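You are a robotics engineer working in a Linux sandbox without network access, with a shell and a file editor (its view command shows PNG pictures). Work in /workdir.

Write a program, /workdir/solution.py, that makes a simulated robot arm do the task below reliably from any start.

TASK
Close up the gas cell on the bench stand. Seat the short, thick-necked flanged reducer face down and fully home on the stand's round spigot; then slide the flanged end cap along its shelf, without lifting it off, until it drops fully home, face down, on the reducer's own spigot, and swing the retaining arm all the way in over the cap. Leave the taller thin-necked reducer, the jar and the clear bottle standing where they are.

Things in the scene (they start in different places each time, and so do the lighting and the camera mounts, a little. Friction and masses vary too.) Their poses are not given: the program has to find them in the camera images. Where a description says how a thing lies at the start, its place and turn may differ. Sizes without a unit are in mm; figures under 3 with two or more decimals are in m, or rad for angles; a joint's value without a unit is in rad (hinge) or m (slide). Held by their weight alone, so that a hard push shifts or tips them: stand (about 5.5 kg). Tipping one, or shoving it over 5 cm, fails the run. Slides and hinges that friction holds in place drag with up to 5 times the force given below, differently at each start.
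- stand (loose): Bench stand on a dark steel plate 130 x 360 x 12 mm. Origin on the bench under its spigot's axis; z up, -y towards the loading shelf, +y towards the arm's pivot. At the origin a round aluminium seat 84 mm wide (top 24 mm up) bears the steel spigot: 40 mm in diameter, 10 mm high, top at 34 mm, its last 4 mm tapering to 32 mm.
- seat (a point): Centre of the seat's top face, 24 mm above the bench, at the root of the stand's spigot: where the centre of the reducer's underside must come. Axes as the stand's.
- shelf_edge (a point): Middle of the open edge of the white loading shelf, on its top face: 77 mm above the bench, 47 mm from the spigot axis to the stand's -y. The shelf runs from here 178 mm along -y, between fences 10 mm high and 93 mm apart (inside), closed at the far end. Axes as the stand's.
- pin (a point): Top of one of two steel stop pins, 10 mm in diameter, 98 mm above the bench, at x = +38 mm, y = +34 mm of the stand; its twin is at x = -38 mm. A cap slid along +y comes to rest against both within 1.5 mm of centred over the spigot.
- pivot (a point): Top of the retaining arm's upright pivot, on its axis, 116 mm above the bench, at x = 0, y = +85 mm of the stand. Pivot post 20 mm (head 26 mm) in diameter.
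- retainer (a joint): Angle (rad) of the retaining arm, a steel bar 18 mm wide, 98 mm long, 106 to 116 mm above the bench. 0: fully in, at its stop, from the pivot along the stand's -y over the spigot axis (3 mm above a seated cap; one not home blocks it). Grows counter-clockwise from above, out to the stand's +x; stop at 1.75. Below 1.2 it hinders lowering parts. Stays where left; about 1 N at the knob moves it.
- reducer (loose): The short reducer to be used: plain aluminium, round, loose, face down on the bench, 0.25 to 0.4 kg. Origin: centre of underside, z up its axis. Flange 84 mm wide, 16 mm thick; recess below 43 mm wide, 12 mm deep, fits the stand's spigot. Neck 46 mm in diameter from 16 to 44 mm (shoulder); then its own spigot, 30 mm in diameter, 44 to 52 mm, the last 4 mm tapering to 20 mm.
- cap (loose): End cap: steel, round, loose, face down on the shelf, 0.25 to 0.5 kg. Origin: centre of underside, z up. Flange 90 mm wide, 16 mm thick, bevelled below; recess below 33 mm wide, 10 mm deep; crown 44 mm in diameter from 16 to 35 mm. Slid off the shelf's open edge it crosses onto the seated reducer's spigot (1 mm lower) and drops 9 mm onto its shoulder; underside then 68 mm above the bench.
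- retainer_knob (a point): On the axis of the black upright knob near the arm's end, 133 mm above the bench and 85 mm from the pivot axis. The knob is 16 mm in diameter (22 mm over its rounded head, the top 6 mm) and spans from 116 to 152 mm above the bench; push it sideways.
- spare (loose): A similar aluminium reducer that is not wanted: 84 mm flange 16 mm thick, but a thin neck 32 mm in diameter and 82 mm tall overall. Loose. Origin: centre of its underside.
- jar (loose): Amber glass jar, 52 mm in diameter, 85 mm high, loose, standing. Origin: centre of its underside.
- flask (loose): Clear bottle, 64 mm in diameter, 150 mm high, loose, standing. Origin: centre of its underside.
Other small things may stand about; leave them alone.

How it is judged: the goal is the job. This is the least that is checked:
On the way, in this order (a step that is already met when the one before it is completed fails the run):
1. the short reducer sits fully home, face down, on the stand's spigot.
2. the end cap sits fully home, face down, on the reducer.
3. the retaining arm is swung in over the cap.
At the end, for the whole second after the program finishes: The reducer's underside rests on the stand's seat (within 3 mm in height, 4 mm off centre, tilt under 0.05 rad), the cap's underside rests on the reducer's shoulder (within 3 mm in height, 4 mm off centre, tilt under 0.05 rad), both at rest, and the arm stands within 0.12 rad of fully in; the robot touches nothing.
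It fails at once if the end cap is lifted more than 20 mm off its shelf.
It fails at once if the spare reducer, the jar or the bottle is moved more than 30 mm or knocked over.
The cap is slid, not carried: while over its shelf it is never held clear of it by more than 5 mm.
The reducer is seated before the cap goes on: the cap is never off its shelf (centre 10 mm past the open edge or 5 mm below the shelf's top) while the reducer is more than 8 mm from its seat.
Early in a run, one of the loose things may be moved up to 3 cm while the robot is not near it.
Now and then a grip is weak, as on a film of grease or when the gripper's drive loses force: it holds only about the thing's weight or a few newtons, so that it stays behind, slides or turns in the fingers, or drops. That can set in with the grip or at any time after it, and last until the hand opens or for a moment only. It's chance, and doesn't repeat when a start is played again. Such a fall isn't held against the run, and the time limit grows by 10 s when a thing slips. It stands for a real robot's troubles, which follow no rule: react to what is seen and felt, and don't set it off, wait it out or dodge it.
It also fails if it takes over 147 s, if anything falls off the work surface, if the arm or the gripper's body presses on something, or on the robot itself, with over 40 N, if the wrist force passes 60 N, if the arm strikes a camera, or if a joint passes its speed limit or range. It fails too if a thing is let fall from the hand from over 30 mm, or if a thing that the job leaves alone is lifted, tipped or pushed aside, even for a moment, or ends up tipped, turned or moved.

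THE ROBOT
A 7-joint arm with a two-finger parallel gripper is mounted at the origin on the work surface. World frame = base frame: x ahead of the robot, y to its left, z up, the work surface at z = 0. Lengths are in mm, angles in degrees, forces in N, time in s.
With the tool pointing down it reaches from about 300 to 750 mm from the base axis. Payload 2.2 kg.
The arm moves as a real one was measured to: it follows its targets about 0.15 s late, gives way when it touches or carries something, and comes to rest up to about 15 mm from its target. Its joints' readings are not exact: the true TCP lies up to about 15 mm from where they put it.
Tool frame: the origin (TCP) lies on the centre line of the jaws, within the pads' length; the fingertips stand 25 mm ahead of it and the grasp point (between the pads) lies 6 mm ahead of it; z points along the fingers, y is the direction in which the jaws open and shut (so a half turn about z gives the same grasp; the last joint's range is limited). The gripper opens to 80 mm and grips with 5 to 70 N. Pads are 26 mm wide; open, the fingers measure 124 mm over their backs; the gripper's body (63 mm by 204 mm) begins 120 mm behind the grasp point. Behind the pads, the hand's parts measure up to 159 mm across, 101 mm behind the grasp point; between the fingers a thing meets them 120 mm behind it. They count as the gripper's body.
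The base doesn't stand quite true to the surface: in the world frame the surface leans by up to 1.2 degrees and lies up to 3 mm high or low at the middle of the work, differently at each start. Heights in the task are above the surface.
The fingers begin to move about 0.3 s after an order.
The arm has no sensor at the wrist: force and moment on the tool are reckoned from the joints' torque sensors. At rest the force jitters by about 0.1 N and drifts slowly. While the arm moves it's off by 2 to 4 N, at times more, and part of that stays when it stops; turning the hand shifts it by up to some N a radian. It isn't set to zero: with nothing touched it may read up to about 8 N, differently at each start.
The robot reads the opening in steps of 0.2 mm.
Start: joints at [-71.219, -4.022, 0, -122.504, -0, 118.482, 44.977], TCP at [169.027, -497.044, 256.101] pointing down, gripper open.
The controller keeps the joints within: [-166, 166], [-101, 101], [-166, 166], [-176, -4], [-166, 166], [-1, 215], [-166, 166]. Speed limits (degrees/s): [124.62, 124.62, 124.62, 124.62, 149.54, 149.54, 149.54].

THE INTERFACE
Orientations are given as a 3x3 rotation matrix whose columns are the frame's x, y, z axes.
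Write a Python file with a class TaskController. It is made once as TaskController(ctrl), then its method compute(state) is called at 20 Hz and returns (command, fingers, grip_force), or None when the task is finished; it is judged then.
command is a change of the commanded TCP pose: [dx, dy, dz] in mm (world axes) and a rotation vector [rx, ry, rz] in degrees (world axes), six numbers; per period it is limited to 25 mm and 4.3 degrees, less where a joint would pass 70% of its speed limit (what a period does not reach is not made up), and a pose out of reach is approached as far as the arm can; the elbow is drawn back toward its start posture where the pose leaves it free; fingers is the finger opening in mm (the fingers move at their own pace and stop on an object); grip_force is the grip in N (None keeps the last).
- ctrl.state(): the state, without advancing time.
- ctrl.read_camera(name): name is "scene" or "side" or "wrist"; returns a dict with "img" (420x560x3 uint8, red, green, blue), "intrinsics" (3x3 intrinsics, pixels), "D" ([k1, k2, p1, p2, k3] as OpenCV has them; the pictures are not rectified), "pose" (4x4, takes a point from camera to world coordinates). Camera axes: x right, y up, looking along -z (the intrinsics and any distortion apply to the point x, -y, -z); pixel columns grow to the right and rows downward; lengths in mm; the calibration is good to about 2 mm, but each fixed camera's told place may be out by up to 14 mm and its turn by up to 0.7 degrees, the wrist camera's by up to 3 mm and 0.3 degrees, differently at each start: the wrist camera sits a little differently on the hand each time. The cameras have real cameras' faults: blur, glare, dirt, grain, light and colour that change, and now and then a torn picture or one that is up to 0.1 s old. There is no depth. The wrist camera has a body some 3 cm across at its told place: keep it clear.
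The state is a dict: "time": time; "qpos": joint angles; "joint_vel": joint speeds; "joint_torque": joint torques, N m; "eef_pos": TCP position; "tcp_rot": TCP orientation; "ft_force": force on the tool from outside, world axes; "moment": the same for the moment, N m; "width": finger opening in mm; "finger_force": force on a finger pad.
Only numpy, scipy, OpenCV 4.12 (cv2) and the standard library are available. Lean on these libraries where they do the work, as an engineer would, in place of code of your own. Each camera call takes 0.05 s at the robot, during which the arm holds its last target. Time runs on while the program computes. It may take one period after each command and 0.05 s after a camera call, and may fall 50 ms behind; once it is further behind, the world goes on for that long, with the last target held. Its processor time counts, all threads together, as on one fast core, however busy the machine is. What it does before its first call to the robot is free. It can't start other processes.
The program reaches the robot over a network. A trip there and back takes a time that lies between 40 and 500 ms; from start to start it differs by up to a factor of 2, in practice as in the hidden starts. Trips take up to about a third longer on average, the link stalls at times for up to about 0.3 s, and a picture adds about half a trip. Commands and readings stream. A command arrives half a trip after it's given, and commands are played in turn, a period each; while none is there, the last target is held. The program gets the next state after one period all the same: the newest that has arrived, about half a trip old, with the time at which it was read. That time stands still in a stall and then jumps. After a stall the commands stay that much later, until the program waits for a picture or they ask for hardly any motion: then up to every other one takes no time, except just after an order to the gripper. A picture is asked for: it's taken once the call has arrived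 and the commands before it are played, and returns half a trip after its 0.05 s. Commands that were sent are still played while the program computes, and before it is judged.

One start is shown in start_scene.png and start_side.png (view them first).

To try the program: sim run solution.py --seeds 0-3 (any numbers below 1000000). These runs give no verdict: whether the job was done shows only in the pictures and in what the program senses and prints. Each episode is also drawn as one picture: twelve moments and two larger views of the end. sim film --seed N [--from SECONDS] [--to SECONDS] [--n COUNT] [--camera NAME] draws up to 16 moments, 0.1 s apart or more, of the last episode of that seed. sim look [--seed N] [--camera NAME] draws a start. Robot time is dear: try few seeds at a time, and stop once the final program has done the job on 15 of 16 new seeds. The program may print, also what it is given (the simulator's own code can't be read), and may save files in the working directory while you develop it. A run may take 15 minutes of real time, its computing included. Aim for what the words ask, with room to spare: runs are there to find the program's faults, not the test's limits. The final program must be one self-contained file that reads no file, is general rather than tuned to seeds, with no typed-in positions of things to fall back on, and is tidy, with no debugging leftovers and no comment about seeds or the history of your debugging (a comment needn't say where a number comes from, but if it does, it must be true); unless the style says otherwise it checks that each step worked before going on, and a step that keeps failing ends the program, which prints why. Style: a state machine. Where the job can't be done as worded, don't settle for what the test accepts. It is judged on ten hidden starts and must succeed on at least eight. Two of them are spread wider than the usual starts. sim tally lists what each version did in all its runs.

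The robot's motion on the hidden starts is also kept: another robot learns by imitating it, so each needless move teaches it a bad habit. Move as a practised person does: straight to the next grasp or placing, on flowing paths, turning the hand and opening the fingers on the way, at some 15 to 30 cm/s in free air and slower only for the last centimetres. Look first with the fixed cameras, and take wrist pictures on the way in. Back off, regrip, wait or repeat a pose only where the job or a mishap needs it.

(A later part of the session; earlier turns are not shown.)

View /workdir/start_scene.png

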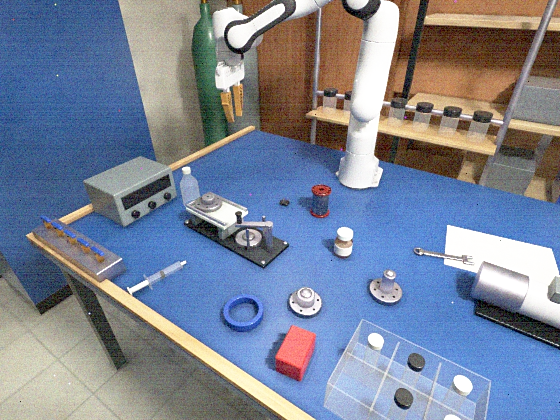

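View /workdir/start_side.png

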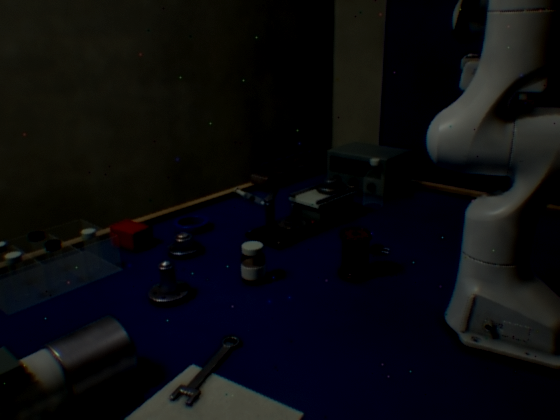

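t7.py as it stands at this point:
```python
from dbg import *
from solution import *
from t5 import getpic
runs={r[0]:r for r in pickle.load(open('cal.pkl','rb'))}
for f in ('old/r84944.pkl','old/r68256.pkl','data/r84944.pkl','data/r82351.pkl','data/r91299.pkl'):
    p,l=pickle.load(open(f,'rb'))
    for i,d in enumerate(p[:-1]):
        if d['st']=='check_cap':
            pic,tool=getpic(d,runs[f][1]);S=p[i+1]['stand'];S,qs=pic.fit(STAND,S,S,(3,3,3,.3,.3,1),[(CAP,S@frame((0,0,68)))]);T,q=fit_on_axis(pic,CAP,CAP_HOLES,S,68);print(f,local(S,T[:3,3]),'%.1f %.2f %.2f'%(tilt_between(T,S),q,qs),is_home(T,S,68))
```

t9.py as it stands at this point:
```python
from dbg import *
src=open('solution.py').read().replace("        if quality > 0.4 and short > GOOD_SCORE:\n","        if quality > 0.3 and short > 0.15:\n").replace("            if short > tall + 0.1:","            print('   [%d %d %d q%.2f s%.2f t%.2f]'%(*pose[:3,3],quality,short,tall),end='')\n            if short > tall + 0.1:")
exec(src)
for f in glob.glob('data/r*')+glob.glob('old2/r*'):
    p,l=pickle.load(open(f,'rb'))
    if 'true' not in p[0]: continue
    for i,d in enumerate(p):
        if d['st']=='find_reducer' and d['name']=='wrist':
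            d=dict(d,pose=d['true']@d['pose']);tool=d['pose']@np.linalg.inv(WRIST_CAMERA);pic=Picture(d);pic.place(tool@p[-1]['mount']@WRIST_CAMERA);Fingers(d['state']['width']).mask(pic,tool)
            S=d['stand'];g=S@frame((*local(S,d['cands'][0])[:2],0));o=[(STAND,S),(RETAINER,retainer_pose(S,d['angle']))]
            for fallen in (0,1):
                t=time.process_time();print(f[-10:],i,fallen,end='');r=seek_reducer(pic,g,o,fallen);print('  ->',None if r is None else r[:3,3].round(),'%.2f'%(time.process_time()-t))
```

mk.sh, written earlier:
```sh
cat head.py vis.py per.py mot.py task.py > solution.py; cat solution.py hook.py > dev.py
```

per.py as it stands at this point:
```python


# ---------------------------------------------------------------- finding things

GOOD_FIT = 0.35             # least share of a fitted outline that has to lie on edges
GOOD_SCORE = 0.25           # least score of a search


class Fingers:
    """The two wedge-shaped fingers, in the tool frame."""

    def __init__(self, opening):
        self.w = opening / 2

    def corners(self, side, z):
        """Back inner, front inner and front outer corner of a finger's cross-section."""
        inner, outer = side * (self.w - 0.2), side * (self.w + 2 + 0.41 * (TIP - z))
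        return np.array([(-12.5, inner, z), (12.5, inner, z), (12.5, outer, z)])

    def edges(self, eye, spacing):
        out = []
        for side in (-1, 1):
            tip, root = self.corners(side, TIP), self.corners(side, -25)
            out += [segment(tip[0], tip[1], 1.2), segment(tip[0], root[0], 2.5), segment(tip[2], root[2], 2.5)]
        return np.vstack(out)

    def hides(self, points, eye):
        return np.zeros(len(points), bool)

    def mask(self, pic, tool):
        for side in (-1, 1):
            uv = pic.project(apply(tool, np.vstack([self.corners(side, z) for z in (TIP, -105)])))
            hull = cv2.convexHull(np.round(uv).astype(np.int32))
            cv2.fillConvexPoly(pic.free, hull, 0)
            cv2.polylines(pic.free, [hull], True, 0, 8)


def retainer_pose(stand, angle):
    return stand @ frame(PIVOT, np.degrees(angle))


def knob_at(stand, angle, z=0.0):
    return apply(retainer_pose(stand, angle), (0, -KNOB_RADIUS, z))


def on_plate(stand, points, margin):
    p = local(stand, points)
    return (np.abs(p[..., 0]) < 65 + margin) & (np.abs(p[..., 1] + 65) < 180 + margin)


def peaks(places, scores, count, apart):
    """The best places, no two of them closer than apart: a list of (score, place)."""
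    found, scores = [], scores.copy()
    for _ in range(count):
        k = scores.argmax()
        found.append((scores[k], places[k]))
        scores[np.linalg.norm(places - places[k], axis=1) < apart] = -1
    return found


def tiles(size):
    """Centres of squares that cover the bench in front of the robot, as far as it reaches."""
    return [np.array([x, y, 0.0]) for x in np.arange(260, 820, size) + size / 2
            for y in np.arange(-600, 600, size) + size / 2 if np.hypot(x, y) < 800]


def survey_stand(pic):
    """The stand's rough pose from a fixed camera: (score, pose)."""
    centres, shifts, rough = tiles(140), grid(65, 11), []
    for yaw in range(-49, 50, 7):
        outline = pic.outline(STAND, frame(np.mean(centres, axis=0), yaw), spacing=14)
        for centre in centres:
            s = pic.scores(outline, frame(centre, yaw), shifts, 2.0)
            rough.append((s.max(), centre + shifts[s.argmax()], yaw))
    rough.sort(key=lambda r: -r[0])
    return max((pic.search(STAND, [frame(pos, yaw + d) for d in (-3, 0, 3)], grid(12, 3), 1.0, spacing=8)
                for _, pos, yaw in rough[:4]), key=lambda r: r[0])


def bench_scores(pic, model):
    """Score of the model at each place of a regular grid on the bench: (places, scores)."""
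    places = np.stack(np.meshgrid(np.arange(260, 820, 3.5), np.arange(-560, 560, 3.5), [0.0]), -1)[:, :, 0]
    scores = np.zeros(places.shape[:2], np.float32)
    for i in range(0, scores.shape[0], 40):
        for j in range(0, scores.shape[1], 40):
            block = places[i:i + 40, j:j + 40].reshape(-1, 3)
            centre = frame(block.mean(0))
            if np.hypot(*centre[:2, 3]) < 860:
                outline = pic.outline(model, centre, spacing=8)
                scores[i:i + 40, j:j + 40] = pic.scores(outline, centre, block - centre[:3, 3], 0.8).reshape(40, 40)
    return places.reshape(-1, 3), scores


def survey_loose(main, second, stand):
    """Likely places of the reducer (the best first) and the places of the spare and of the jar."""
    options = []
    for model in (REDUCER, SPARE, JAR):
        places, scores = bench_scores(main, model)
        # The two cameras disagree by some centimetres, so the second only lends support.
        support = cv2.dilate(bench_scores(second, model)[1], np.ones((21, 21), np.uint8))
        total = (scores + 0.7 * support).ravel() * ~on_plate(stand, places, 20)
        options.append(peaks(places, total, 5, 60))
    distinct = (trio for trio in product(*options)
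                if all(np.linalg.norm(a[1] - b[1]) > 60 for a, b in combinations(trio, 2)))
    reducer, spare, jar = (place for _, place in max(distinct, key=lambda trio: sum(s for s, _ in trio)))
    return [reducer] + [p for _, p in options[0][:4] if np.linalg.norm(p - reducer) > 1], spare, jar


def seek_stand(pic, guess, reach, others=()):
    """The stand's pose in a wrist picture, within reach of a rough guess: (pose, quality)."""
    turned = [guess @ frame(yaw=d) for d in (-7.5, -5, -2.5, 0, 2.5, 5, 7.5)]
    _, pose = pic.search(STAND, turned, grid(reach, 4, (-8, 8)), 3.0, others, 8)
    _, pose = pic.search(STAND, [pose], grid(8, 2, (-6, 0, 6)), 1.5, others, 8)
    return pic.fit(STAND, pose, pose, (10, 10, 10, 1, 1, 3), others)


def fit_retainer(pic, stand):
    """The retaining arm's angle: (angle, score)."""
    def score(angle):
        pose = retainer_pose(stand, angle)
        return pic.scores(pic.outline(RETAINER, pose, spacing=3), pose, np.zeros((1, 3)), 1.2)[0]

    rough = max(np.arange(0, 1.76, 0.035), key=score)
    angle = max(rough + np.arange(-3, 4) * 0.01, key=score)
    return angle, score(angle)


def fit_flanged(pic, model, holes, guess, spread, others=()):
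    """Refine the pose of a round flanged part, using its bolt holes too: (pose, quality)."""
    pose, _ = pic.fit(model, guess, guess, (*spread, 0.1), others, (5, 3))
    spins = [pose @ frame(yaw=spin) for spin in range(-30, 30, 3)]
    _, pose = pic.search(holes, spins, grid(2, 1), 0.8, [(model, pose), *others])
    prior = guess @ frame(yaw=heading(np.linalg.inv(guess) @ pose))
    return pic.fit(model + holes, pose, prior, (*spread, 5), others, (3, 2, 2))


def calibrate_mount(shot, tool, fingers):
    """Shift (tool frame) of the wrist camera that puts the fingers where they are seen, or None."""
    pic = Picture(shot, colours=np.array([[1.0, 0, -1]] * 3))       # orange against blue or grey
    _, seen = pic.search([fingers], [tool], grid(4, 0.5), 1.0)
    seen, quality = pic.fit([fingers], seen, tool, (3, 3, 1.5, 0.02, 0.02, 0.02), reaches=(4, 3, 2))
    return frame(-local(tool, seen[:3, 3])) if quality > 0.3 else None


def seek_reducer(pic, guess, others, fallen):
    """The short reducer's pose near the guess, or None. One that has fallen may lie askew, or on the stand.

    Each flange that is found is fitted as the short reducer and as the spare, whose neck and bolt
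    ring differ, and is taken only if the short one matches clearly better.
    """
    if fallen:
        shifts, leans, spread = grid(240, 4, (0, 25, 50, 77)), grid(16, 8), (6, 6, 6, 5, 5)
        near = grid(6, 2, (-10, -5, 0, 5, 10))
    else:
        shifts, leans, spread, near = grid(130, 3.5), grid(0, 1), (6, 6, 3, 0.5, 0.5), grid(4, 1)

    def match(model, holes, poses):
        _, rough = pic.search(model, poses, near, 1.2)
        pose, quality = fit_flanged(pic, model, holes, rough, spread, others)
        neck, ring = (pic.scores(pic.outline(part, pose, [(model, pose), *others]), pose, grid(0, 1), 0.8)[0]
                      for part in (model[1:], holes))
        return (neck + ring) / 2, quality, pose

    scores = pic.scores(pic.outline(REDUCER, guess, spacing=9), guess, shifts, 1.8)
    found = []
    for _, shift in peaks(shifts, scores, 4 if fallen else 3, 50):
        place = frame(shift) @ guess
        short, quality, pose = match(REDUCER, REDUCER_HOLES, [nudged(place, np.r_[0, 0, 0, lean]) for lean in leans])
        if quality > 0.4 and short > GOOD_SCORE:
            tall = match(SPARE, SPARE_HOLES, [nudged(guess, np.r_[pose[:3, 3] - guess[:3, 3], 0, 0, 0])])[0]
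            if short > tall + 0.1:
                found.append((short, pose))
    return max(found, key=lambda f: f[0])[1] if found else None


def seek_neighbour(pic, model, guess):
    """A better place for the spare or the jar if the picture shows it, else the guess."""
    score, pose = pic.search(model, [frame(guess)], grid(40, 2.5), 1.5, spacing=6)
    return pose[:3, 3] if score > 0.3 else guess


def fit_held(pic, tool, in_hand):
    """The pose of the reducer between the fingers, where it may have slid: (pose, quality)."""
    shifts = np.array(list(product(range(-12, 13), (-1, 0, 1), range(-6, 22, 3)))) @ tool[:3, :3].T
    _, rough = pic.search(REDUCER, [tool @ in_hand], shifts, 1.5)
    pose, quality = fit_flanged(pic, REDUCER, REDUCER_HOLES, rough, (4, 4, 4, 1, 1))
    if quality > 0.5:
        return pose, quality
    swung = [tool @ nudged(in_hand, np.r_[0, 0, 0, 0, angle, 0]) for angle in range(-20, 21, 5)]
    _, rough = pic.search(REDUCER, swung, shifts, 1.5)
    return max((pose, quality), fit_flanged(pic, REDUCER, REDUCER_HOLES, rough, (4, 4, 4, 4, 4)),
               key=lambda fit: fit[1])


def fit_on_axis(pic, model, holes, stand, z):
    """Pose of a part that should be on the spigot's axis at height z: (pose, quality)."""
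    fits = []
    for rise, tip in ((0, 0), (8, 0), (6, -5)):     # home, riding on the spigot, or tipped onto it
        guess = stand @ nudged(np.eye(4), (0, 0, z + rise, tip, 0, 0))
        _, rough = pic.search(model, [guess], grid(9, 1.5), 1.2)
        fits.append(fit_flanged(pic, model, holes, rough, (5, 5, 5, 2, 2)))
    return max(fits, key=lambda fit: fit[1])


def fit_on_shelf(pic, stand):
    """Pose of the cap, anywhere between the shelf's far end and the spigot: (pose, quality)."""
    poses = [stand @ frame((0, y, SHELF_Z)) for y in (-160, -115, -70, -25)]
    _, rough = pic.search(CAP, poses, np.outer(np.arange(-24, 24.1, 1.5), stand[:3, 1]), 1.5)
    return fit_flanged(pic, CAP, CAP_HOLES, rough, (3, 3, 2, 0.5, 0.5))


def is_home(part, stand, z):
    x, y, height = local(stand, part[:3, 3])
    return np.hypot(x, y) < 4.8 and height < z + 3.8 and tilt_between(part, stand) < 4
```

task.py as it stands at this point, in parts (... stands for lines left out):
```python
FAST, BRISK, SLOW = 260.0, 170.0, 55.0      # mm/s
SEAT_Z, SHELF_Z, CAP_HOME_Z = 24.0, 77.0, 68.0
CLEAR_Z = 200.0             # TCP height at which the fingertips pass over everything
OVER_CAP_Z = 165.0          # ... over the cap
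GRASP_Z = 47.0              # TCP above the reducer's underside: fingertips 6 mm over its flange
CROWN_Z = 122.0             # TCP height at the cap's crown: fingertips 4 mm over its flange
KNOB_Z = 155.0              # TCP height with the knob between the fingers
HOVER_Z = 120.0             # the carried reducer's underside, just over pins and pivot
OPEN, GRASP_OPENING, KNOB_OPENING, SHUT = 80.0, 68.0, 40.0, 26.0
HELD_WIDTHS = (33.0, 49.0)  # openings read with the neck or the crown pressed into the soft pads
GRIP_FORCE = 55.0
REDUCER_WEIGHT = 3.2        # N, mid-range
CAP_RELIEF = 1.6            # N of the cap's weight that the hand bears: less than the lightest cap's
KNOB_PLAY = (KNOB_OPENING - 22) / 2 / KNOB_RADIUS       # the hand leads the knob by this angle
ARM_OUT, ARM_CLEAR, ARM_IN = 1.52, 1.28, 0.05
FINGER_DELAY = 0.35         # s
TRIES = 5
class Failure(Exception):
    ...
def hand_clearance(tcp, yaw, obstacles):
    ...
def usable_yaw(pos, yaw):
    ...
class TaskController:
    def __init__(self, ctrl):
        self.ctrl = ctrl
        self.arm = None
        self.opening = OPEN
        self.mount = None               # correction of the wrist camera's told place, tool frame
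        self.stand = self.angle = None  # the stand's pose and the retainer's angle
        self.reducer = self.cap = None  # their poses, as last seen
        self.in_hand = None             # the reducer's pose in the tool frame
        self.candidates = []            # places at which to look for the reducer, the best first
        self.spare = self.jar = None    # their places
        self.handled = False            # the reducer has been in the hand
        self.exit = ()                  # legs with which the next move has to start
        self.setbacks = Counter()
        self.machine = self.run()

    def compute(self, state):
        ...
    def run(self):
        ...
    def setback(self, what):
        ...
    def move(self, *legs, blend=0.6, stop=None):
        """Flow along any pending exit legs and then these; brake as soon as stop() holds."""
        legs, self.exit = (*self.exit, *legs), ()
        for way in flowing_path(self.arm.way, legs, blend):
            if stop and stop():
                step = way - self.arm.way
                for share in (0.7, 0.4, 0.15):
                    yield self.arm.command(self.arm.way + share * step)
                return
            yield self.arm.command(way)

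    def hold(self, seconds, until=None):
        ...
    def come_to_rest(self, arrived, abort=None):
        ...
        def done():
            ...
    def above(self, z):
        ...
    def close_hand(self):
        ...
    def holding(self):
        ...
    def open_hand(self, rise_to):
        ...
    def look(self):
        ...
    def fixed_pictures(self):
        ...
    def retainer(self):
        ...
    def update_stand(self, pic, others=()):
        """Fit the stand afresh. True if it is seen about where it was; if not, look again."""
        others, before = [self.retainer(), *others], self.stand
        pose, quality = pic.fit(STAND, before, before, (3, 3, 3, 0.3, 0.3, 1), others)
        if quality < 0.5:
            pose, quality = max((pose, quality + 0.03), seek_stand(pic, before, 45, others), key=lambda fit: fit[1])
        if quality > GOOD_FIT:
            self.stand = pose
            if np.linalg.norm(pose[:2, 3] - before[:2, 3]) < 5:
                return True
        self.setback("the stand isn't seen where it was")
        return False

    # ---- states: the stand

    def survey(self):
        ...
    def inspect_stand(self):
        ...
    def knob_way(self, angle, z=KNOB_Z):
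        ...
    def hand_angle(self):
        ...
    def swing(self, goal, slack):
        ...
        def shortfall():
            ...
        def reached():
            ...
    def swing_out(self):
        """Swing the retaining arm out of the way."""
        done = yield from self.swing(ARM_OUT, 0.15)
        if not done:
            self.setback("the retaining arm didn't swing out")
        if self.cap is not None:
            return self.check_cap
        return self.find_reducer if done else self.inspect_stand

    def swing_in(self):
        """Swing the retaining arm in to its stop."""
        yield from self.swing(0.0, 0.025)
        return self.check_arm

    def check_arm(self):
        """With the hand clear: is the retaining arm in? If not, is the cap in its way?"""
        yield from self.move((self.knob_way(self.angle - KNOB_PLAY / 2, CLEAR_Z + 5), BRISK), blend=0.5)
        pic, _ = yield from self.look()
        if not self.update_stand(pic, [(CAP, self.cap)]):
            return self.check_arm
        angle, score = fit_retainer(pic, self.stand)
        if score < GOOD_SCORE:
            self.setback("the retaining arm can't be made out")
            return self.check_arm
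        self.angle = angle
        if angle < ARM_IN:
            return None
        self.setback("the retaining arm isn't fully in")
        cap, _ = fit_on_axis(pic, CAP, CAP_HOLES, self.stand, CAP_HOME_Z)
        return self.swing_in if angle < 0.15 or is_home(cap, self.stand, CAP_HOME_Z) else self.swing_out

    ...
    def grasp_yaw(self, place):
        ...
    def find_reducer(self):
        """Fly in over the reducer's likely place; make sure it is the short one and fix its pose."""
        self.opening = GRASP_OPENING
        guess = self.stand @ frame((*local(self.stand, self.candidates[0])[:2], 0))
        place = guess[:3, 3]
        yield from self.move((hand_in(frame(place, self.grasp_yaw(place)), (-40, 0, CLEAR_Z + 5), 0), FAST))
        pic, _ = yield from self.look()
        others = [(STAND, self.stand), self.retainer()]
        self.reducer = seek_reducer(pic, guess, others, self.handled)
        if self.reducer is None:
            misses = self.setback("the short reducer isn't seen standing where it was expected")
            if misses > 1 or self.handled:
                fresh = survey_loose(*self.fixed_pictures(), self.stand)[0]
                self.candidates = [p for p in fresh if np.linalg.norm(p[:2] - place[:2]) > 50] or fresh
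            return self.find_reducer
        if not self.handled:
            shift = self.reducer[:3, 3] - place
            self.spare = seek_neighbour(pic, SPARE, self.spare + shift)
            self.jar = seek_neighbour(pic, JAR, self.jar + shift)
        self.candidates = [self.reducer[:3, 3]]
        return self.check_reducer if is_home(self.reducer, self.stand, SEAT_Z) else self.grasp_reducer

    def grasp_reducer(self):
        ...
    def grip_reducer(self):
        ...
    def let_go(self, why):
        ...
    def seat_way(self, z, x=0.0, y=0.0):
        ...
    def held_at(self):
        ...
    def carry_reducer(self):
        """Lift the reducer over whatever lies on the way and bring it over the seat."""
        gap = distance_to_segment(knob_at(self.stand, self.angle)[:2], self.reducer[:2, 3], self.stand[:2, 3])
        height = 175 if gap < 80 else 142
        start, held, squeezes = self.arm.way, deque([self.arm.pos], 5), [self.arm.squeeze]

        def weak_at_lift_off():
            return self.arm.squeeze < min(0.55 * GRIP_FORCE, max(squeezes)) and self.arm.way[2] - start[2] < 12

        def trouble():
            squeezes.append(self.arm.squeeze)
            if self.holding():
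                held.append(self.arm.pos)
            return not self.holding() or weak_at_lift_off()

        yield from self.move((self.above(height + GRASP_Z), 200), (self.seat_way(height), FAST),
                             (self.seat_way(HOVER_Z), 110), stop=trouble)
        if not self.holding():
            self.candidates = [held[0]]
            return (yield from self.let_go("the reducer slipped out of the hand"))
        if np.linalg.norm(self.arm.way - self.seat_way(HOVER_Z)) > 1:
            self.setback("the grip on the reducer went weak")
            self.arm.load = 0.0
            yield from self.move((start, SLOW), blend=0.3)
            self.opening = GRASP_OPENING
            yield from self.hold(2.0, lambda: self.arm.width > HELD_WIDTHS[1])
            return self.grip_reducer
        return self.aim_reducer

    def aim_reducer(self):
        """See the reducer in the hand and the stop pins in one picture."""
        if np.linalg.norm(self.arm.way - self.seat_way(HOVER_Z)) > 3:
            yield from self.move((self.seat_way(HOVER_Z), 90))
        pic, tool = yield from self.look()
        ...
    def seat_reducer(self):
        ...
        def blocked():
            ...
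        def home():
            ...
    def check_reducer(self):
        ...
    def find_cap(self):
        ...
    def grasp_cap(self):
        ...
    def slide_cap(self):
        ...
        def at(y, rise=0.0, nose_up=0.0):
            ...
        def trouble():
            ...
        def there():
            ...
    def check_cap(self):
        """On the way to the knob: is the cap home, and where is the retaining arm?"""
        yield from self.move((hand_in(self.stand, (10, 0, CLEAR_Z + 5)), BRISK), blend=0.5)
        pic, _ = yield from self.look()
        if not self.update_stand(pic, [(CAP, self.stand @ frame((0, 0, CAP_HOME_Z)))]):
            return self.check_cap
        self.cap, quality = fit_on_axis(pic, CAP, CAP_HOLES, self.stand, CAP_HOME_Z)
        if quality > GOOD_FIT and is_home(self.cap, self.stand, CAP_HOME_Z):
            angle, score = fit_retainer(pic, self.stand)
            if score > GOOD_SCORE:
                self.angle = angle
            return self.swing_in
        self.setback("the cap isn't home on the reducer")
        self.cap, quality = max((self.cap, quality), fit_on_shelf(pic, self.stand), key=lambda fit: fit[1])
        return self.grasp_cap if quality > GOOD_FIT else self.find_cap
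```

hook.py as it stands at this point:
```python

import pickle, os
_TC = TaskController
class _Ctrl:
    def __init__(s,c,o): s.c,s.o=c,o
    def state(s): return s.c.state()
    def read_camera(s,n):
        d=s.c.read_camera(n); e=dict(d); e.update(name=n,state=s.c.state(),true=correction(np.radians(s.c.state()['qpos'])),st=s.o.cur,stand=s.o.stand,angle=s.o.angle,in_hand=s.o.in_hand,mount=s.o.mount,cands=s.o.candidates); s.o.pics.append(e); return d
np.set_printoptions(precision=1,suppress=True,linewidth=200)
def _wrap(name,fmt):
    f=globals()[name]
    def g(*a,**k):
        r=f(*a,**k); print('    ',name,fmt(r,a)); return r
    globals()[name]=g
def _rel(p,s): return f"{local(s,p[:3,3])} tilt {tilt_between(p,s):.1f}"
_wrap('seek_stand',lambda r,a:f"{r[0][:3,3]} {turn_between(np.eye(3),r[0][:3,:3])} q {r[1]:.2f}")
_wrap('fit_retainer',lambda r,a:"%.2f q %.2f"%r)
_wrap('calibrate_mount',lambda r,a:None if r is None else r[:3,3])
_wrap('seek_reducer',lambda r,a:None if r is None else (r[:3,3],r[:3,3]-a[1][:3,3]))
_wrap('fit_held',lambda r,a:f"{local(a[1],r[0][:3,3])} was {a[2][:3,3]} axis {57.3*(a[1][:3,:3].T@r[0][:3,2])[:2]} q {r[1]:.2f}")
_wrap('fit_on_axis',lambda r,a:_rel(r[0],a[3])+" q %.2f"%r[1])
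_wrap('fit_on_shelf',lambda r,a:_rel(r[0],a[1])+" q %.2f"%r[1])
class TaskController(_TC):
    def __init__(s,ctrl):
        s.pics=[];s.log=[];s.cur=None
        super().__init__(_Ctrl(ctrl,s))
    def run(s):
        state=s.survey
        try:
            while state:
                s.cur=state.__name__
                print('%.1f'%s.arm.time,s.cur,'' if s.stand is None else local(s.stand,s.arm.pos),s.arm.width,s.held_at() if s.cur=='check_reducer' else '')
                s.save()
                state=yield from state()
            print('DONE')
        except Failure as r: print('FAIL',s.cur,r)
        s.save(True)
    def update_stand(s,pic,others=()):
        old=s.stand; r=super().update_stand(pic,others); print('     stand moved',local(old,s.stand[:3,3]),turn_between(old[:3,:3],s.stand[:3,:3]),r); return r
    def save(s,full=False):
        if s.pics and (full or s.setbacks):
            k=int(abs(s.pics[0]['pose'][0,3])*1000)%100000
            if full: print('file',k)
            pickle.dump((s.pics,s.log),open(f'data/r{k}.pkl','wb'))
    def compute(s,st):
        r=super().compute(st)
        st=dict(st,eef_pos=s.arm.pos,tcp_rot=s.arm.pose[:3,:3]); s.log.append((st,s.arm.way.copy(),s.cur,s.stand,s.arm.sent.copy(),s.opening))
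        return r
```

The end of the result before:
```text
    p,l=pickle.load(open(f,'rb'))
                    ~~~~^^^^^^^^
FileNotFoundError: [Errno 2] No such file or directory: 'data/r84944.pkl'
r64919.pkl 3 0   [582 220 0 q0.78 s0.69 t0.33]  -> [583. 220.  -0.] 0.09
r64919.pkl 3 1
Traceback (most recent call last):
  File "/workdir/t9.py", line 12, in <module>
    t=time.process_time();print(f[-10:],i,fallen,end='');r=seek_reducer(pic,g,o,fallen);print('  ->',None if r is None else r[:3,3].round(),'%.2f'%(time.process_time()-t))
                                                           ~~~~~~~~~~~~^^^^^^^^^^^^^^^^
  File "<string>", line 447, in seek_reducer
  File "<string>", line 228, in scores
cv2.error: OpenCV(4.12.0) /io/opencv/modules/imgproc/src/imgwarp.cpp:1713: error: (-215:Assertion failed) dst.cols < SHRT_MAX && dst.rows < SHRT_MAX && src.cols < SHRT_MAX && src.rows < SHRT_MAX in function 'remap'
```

```bash
cd /workdir; sed -i 's/grid(240, 4, (0, 25, 50, 77))/grid(230, 4.5, (0, 30, 70))/; s/near = grid(6, 2, (-10, -5, 0, 5, 10))/near = grid(8, 2, range(-15, 16, 5))/' per.py; sh mk.sh; sed -i "s#data/r#old2/r#g; s#runs\[f\]#runs[f.replace('old2','data')]#; s#,'old2/r91299.pkl'##" t7.py; python3 t7.py; OMP_NUM_THREADS=1 python3 t9.py
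```

```text
old/r84944.pkl [-2.44 -3.89 68.98] 0.3 0.46 0.62 True
old/r84944.pkl [-2.37 -2.67 72.52] 0.8 0.50 0.61 False
old/r84944.pkl [-1.95 -3.72 74.75] 5.0 0.48 0.59 False
old/r68256.pkl [-0.07 -0.33 68.4 ] 0.4 0.85 0.61 True
old2/r84944.pkl [ -0.42 -13.66  74.66] 2.3 0.79 0.61 False
old2/r84944.pkl [ -0.72 -11.26  74.97] 0.8 0.79 0.62 False
old2/r84944.pkl [-1.35 -1.49 65.8 ] 0.1 0.81 0.62 True
old2/r82351.pkl [-1.46 -3.2  66.1 ] 0.9 0.70 0.61 True
r64919.pkl 3 0   [582 220 0 q0.78 s0.69 t0.33]  -> [583. 220.  -0.] 0.10
r64919.pkl 3 1   [582 220 0 q0.80 s0.69 t0.24]  -> [582. 220.  -1.] 0.26
r64919.pkl 5 0   [511 -90 0 q0.46 s0.36 t0.19]  -> [511. -91.  -1.] 0.10
r64919.pkl 5 1   [516 -87 24 q0.68 s0.65 t0.33]  -> [517. -88.  25.] 0.24
r64919.pkl 8 0   [534 -84 -2 q0.55 s0.28 t0.29]   [546 -166 -3 q0.35 s0.32 t0.11]  -> [ 547. -166.   -3.] 0.10
r64919.pkl 8 1   [532 -79 18 q0.81 s0.71 t0.30]   [508 -203 79 q0.40 s0.28 t0.13]  -> [533. -80.  18.] 0.25
r96674.pkl 3 0   [474 389 -1 q0.73 s0.68 t0.23]  -> [474. 390.  -1.] 0.09
r96674.pkl 3 1   [474 389 -1 q0.84 s0.68 t0.19]   [473 399 50 q0.32 s0.20 t0.29]   [587 191 37 q0.30 s0.17 t0.04]  -> [475. 390.  -2.] 0.28
r96674.pkl 4 0  -> None 0.08
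r96674.pkl 4 1   [399 153 0 q0.67 s0.69 t-0.02]   [467 194 -11 q0.33 s0.25 t0.61]  -> [399. 153.   1.] 0.26
r96674.pkl 7 0   [398 151 0 q0.73 s0.68 t0.32]  -> [398. 152.   1.] 0.09
r96674.pkl 7 1   [398 151 0 q0.73 s0.67 t0.18]   [414 164 78 q0.31 s0.22 t0.29]  -> [398. 151.   1.] 0.26
r78252.pkl 3 0   [596 342 -5 q0.79 s0.71 t0.32]  -> [596. 343.  -5.] 0.09
r78252.pkl 3 1   [595 342 -5 q0.84 s0.72 t0.25]   [626 193 -1 q0.39 s0.17 t0.61]  -> [596. 343.  -6.] 0.25
r78252.pkl 4 0   [625 192 -2 q0.34 s0.18 t0.70]  -> None 0.09
r78252.pkl 4 1   [625 195 -1 q0.44 s0.17 t0.74]   [625 199 52 q0.32 s0.24 t0.22]  -> None 0.27
r78252.pkl 7 0  -> None 0.08
r78252.pkl 7 1  -> None 0.22
r78252.pkl 10 0  -> None 0.07
r78252.pkl 10 1   [619 199 50 q0.37 s0.19 t0.26]  -> None 0.23
r78252.pkl 13 0  -> None 0.07
r78252.pkl 13 1   [826 63 21 q0.33 s0.17 t0.11]  -> None 0.25
r78252.pkl 16 0  -> None 0.07
r78252.pkl 16 1   [618 198 55 q0.34 s0.24 t0.23]  -> None 0.24
r96243.pkl 3 0   [576 239 -3 q0.83 s0.71 t0.36]   [695 201 -4 q0.37 s0.24 t0.69]  -> [577. 239.  -3.] 0.11
r96243.pkl 3 1   [576 239 -3 q0.82 s0.73 t0.35]   [691 205 11 q0.36 s0.23 t0.70]   [576 241 49 q0.40 s0.30 t0.23]  -> [577. 239.  -3.] 0.27
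r96243.pkl 4 0   [694 201 -3 q0.36 s0.27 t0.71]  -> None 0.08
r96243.pkl 4 1   [671 207 49 q0.39 s0.21 t0.15]  -> None 0.23
r96243.pkl 5 0  -> None 0.07
r96243.pkl 5 1   [655 211 47 q0.35 s0.18 t0.35]  -> None 0.26
r96243.pkl 8 0  -> None 0.07
r96243.pkl 8 1   [798 29 62 q0.44 s0.21 t0.14]  -> None 0.26
r96243.pkl 11 0  -> None 0.07
r96243.pkl 11 1   [663 214 -8 q0.48 s0.15 t0.70]   [655 211 45 q0.36 s0.20 t0.42]   [675 397 -6 q0.32 s0.18 t0.12]  -> None 0.31
r96243.pkl 14 0  -> None 0.07
r96243.pkl 14 1   [798 29 61 q0.42 s0.20 t0.14]   [564 -8 13 q0.36 s0.20 t0.02]  -> [564.  -8.  13.] 0.27
r96243.pkl 17 0  -> None 0.07
r96243.pkl 17 1   [674 395 -7 q0.33 s0.17 t0.15]   [565 -13 -17 q0.32 s0.19 t-0.00]  -> [565. -13. -18.] 0.27
r53906.pkl 3 0   [410 189 0 q0.78 s0.75 t0.28]  -> [410. 189.   0.] 0.10
r53906.pkl 3 1   [409 189 1 q0.85 s0.77 t0.33]   [404 189 50 q0.39 s0.28 t0.35]  -> [410. 190.   1.] 0.27
r79520.pkl 3 0   [395 251 -5 q0.80 s0.75 t0.27]  -> [396. 251.  -6.] 0.09
r79520.pkl 3 1   [395 251 -5 q0.83 s0.75 t0.27]   [394 249 41 q0.34 s0.31 t0.65]  -> [396. 251.  -5.] 0.26
r56022.pkl 3 0   [581 284 -5 q0.73 s0.68 t0.23]   [509 363 -5 q0.33 s0.15 t0.51]  -> [582. 285.  -5.] 0.12
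r56022.pkl 3 1   [581 284 -4 q0.80 s0.70 t0.20]   [504 364 -16 q0.36 s0.16 t0.51]  -> [582. 284.  -5.] 0.26
r63994.pkl 3 0   [683 179 0 q0.79 s0.71 t0.23]  -> [683. 180.  -0.] 0.08
r63994.pkl 3 1   [682 180 0 q0.82 s0.73 t0.24]   [686 186 52 q0.30 s0.20 t0.72]   [517 105 59 q0.32 s0.19 t0.22]  -> [683. 180.   1.] 0.27
r78405.pkl 3 0   [569 340 1 q0.78 s0.73 t0.31]  -> [570. 341.   1.] 0.09
r78405.pkl 3 1   [569 340 0 q0.78 s0.72 t0.26]   [576 344 51 q0.38 s0.27 t0.70]   [642 216 10 q0.43 s0.16 t0.36]  -> [570. 341.   1.] 0.28
r72997.pkl 3 0   [508 258 -4 q0.82 s0.75 t0.34]  -> [509. 259.  -4.] 0.09
r72997.pkl 3 1   [508 259 -3 q0.85 s0.76 t0.30]   [390 197 6 q0.38 s0.22 t0.77]   [509 259 49 q0.35 s0.34 t0.39]  -> [509. 259.  -4.] 0.27
r10424.pkl 3 0   [600 239 -2 q0.81 s0.70 t0.27]  -> [601. 239.  -2.] 0.10
r10424.pkl 3 1   [600 239 -2 q0.83 s0.72 t0.20]   [603 245 48 q0.34 s0.24 t0.69]  -> [601. 240.  -3.] 0.26
r81345.pkl 3 0   [454 46 3 q0.72 s0.58 t0.20]  -> [455.  46.   3.] 0.09
r81345.pkl 3 1   [454 46 3 q0.76 s0.62 t0.09]   [617 21 -13 q0.39 s0.20 t0.00]  -> [455.  46.   3.] 0.25
r80271.pkl 3 0   [410 247 -2 q0.72 s0.67 t0.33]  -> [411. 247.  -2.] 0.09
r80271.pkl 3 1   [411 247 0 q0.83 s0.71 t0.28]   [412 250 48 q0.43 s0.32 t0.31]   [606 203 -8 q0.35 s0.18 t0.61]  -> [411. 248.  -1.] 0.28
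```

```bash
cd /workdir; python3 - <<'E'
s=open('per.py').read()
s=s.replace("if quality > 0.4 and short > GOOD_SCORE:","if quality > 0.45 and short > (0.42 if fallen else 0.3):")
s=s.replace("rough, (5, 5, 5, 2, 2)))","rough, (5, 5, 5, 2 - tip, 2 - tip)))")
s=s.replace("GOOD_SCORE = 0.25","SURE_FIT = 0.55\nGOOD_SCORE = 0.25")
a=s.index("    return [reducer] +");b=s.index("def seek_stand")
s=s[:a]+'''    others = [p for score, p in options[0] if score > 2 * GOOD_SCORE and np.linalg.norm(p - reducer) > 1]
    return [reducer, *others], spare, jar


'''+s[b:]
open('per.py','w').write(s)
s=open('task.py').read()
s=s.replace('''brake as soon as stop() holds."""''','''brake, and return False, if stop() holds."""''')
s=s.replace('''                return
            yield self.arm.command(way)
''','''                return False
            yield self.arm.command(way)
        return True
''')
s=s.replace('''        yield from self.move((self.above(height + GRASP_Z), 200), (self.seat_way(height), FAST),
                             (self.seat_way(HOVER_Z), 110), stop=trouble)
        if not self.holding():
            self.candidates = [held[0]]
            return (yield from self.let_go("the reducer slipped out of the hand"))
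        if np.linalg.norm(self.arm.way - self.seat_way(HOVER_Z)) > 1:
            self.setback("the grip on the reducer went weak")
            self.arm.load = 0.0
            yield from self.move((start, SLOW), blend=0.3)
            self.opening = GRASP_OPENING
            yield from self.hold(2.0, lambda: self.arm.width > HELD_WIDTHS[1])
            return self.grip_reducer
        return self.aim_reducer
''','''        if (yield from self.move((self.above(height + GRASP_Z), 200), (self.seat_way(height), FAST),
                                 (self.seat_way(HOVER_Z), 110), stop=trouble)):
            return self.aim_reducer
        if self.holding() and self.arm.way[2] - start[2] < 25:
            self.setback("the grip on the reducer went weak")
            self.arm.load = 0.0
            yield from self.move((start, SLOW), blend=0.3)
            self.opening = GRASP_OPENING
            yield from self.hold(2.0, lambda: self.arm.width > HELD_WIDTHS[1])
            return self.grip_reducer
        self.candidates = [held[0]]
        return (yield from self.let_go("the reducer slipped out of the hand"))
''')
a=s.index("        if self.reducer is None:\n");b=s.index("        if not self.handled:")
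s=s[:a]+'''        if self.reducer is None:
            if self.setback("the short reducer isn't seen standing where it was expected") > 1 or self.handled:
                self.tried.append(place)
                fresh = survey_loose(*self.fixed_pictures(), self.stand)[0]
                self.candidates = [p for p in fresh if all(np.linalg.norm((p - t)[:2]) > 60 for t in self.tried)]
                if not self.candidates:
                    raise Failure("the short reducer isn't to be found standing face down")
            return self.find_reducer
        self.tried = []
'''+s[b:]
s=s.replace("        self.spare = self.jar = None","        self.tried = []                 # ... and places at which it wasn't\n        self.spare = self.jar = None")
s=s.replace('''        if self.cap is not None:
            return self.check_cap
''','''        if self.cap is not None:
            return self.find_cap
''')
s=s.replace('''        yield from self.swing(0.0, 0.025)
''','''        self.held_back = not (yield from self.swing(0.0, 0.025))
''').replace("        self.exit = ()    ","        self.held_back = False          # the last swing in met resistance\n        self.exit = ()    ")
s=s.replace('''        cap, _ = fit_on_axis(pic, CAP, CAP_HOLES, self.stand, CAP_HOME_Z)
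        return self.swing_in if angle < 0.15 or is_home(cap, self.stand, CAP_HOME_Z) else self.swing_out''','''        return self.swing_out if self.held_back and angle > 0.15 else self.swing_in''')
s=s.replace("is the retaining arm in? If not, is the cap in its way?","is the retaining arm in? If the cap blocked it, that is seated anew.")
s=s.replace('''        if quality > GOOD_FIT and is_home(self.cap, self.stand, CAP_HOME_Z):''','''        doubt = "the cap isn't seen home on the reducer"
        if quality > (GOOD_FIT if self.setbacks[doubt] else SURE_FIT) and is_home(self.cap, self.stand, CAP_HOME_Z):''').replace('''self.setback("the cap isn't home on the reducer")''','self.setback(doubt)')
s=s.replace("if quality < 0.5:\n            pose, quality = max((pose","if quality < 0.45:\n            pose, quality = max((pose")
open('task.py','w').write(s)
s=open('hook.py').read().replace("if s.pics and (full or s.setbacks)","if s.pics and full");open('hook.py','w').write(s)
E
sh mk.sh; python3 t7.py; mv data/r* old2/; cat > sum.sh <<'E'
sim run dev.py --seeds $1 > out_$1.txt; awk '/stand moved/{gsub(/[][]/," "); if($3*$3+$4*$4>2.3) print; next} /^seed.*ran|^seed.*[a-z]:|peaks|Trying|DONE|FAIL|file|Error|Trace|fit_on_axis|fit_held|seek_reducer|seek_stand|check_arm|check_reducer/{print} /fit_retainer -?0\.0/{print}' out_$1.txt | sed 's/(forces smoothed.*limit)//'
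E
sh sum.sh 17-24
```

```text
old/r84944.pkl [-2.44 -3.89 68.98] 0.3 0.46 0.62 True
old/r84944.pkl [-3.25 -3.97 75.58] 6.3 0.50 0.61 False
old/r84944.pkl [-2.86 -3.59 74.9 ] 5.6 0.51 0.59 False
old/r68256.pkl [-0.12 -0.25 69.17] 0.3 0.85 0.61 True
old2/r84944.pkl [ -0.42 -13.02  75.59] 1.1 0.79 0.61 False
old2/r84944.pkl [ -0.72 -11.26  74.97] 0.8 0.79 0.62 False
old2/r84944.pkl [-1.35 -1.49 65.8 ] 0.1 0.81 0.62 True
old2/r82351.pkl [-1.46 -3.2  66.1 ] 0.9 0.70 0.61 True
seed 17: ran (40.91 s, 1.0 s of it while the program computed)
  peaks : {'wrist_N': 9.06, 'joint_speed': 0.41}
         seek_stand [ 616.9 -189.2   -2.7] [ 0.3 -0.6 -2.8] q 0.66
         seek_reducer (array([455.4, 208.8,  -0. ]), array([ -0.6, -15.3,   2.2]))
         fit_held [ 1.2  0.  42. ] was [ 0.1  0.  46.5] axis [-0.5 -0.1] q 0.70
    22.6 check_reducer [-0.4 -0.9 67.2] 42.735 [-0.5  0.1 25.1]
         fit_on_axis [ 0.5 -0.3 24.6] tilt 0.3 q 0.81
         fit_on_axis [ 0.8  1.2 67.1] tilt 1.1 q 0.73
    37.4 check_arm [-10.9  -2.8 155.4] 40.095 
         fit_retainer 0.00 q 0.47
    DONE
    file 81916
seed 18: ran (43.03 s, 1.11 s of it while the program computed)
  peaks : {'wrist_N': 9.16, 'joint_speed': 0.37}
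         seek_stand [550.8 -66.7   2.6] [-0.3 -0.7 -9.6] q 0.63
         seek_reducer (array([532.5, 328.5,   1.6]), array([-7.5, 27.5,  1.1]))
         fit_held [-0.   0.6 43.9] was [-0.  0. 46.] axis [-0.  -0.3] q 0.65
    18.9 check_reducer [-0.4 -0.2 68.4] 42.735 [-0.1 -0.2 24.5]
         fit_on_axis [ 0.4 -0.3 25.3] tilt 2.2 q 0.67
    Trying again: the cap slipped out of the hand.
         fit_on_axis [ 0.4  0.5 68.2] tilt 0.5 q 0.74
    39.6 check_arm [-11.2  -2.  155.2] 40.095 
         fit_retainer 0.00 q 0.44
    DONE
    file 70056
seed 19: ran (39.43 s, 1.09 s of it while the program computed)
  peaks : {'wrist_N': 6.64, 'joint_speed': 0.6}
         seek_stand [590.8 -91.6  -2. ] [  0.4  -0.6 -10. ] q 0.66
         seek_reducer (array([681.6, 230.1,   1.8]), array([33.1, 16.6,  1.2]))
         fit_held [-3.7  0.2 53.9] was [ 0.6  0.  47.5] axis [0.5 0. ] q 0.55
    22.0 check_reducer [-0.3  1.2 72.6] 42.735 [-0.1 -2.1 18.7]
         fit_on_axis [-0.4  0.8 26.1] tilt 1.9 q 0.82
         fit_on_axis [-0.3  2.2 63.6] tilt 0.2 q 0.69
    36.1 check_arm [-10.6  -1.2 155.3] 40.095 
         fit_retainer 0.00 q 0.61
    DONE
    file 87429
seed 20: ran (41.03 s, 1.12 s of it while the program computed)
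  peaks : {'wrist_N': 10.18, 'joint_speed': 0.5}
         seek_stand [545.2 -84.5   0.9] [-1.1 -0.3  0.8] q 0.55
         seek_reducer (array([414.7, 177.9,  -5. ]), array([ -6.3, -18. ,   0.3]))
         fit_held [ 1.6  0.6 45.7] was [ 0.4  0.  46.8] axis [ 0.  -0.2] q 0.65
    22.0 check_reducer [-0.3 -2.1 70.7] 42.735 [ 0.1 -0.5 25. ]
         fit_on_axis [ 0.8 -1.5 25.6] tilt 3.0 q 0.81
         fit_on_axis [ 0.7 -0.4 65.8] tilt 0.6 q 0.83
    37.4 check_arm [-11.   -1.4 155.6] 40.095 
         fit_retainer -0.01 q 0.53
    DONE
    file 69949
seed 21: ran (67.78 s, 1.07 s of it while the program computed)
  peaks : {'wrist_N': 13.17, 'joint_speed': 0.39}
         seek_stand [633.7 -81.3  -8.3] [ 0.  -0.3 -9.6] q 0.47
         seek_reducer (array([605.8, 387.3,  -9.8]), array([ 20.3, -18.7,  -1.1]))
         fit_held [ 1.5 -0.9 43.2] was [ 1.5  0.  48.2] axis [-0.1  0.4] q 0.61
    Trying again: the reducer didn't go home.
         fit_held [ 1.5 -1.  43. ] was [ 1.5 -0.9 43.2] axis [-0.1  0.5] q 0.60
    Trying again: the reducer didn't go home.
         fit_held [ 1.5 -1.  43. ] was [ 1.5 -1.  43. ] axis [-0.3  0.8] q 0.61
    Trying again: the reducer didn't go home.
         fit_held [ 1.5 -1.1 43.1] was [ 1.5 -1.  43. ] axis [-0.2  1. ] q 0.63
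    Trying again: the reducer didn't go home.
         fit_held [ 1.5 -1.  43.1] was [ 1.5 -1.1 43.1] axis [-0.3  1.2] q 0.63
    FAIL seat_reducer the reducer didn't go home, 5 times
    file 79011
seed 22: ran (48.02 s, 1.46 s of it while the program computed)
  peaks : {'wrist_N': 11.38, 'joint_speed': 0.52}
         seek_stand [608.1 -75.7 -17.4] [ 0.5 -0.6  3.5] q 0.52
         seek_reducer (array([523.8, 220.8, -11.5]), array([ 25.6, -17.4,   3.9]))
         fit_held [-0.5 -0.6 42. ] was [-0.2  0.  49.5] axis [0.2 0.1] q 0.59
         seek_stand [608.  -75.   -8.8] [-0.1 -0.   3.6] q 0.56
    Trying again: the reducer didn't go home.
         fit_held [-0.6 -0.6 42.2] was [-0.5 -0.6 42. ] axis [0.2 0.3] q 0.62
    30.6 check_reducer [-0.2  0.4 70.7] 42.9 [-0.7  0.1 28.5]
         seek_stand [607.5 -75.2  -1.9] [-0.3  0.1  4.1] q 0.64
         fit_on_axis [-0.1  0.4 23.6] tilt 0.9 q 0.77
         fit_on_axis [-0.3  1.6 66.6] tilt 0.1 q 0.82
    44.5 check_arm [ -9.1  -4.1 155.5] 40.095 
         fit_retainer 0.01 q 0.55
    DONE
    file 81604
seed 23: ran (29.69 s, 2.15 s of it while the program computed)
  peaks : {'wrist_N': 4.19, 'joint_speed': 0.6}
         seek_stand [500.2 -72.7 -11. ] [-0.1 -1.  -9.4] q 0.50
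         seek_reducer None
    Trying again: the short reducer isn't seen standing where it was expected.
         seek_reducer None
    Trying again: the short reducer isn't seen standing where it was expected.
         seek_reducer None
    Trying again: the short reducer isn't seen standing where it was expected.
         seek_reducer None
    Trying again: the short reducer isn't seen standing where it was expected.
         seek_reducer None
    FAIL find_reducer the short reducer isn't seen standing where it was expected, 5 times
    file 65002
seed 24: ran (40.61 s, 0.93 s of it while the program computed)
  peaks : {'wrist_N': 10.24, 'joint_speed': 0.38}
         seek_stand [ 628.2 -114.    -0.5] [-0.5  0.1  0.4] q 0.60
         seek_reducer (array([373.9, 365.2,   0.5]), array([ -8.6, -30.2,   4.5]))
         fit_held [ 1.4  0.2 42.5] was [ 0.7  0.  47. ] axis [-0.5 -0.2] q 0.62
    22.9 check_reducer [-0.8 -1.3 68.5] 42.735 [-0.9 -0.2 26. ]
         fit_on_axis [-0.3 -0.5 27.4] tilt 0.7 q 0.87
         fit_on_axis [-0.7  1.  69.2] tilt 0.2 q 0.82
    37.3 check_arm [-11.7  -0.9 154.8] 40.095 
         fit_retainer 0.00 q 0.54
    DONE
    file 73332
seed 17 drawn, picture: /workdir/pics/film_50_17.png
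seed 18 drawn, picture: /workdir/pics/film_50_18.png
seed 19 drawn, picture: /workdir/pics/film_50_19.png
seed 20 drawn, picture: /workdir/pics/film_50_20.png
seed 21 drawn, picture: /workdir/pics/film_50_21.png
seed 22 drawn, picture: /workdir/pics/film_50_22.png
seed 23 drawn, picture: /workdir/pics/film_50_23.png
seed 24 drawn, picture: /workdir/pics/film_50_24.png
```

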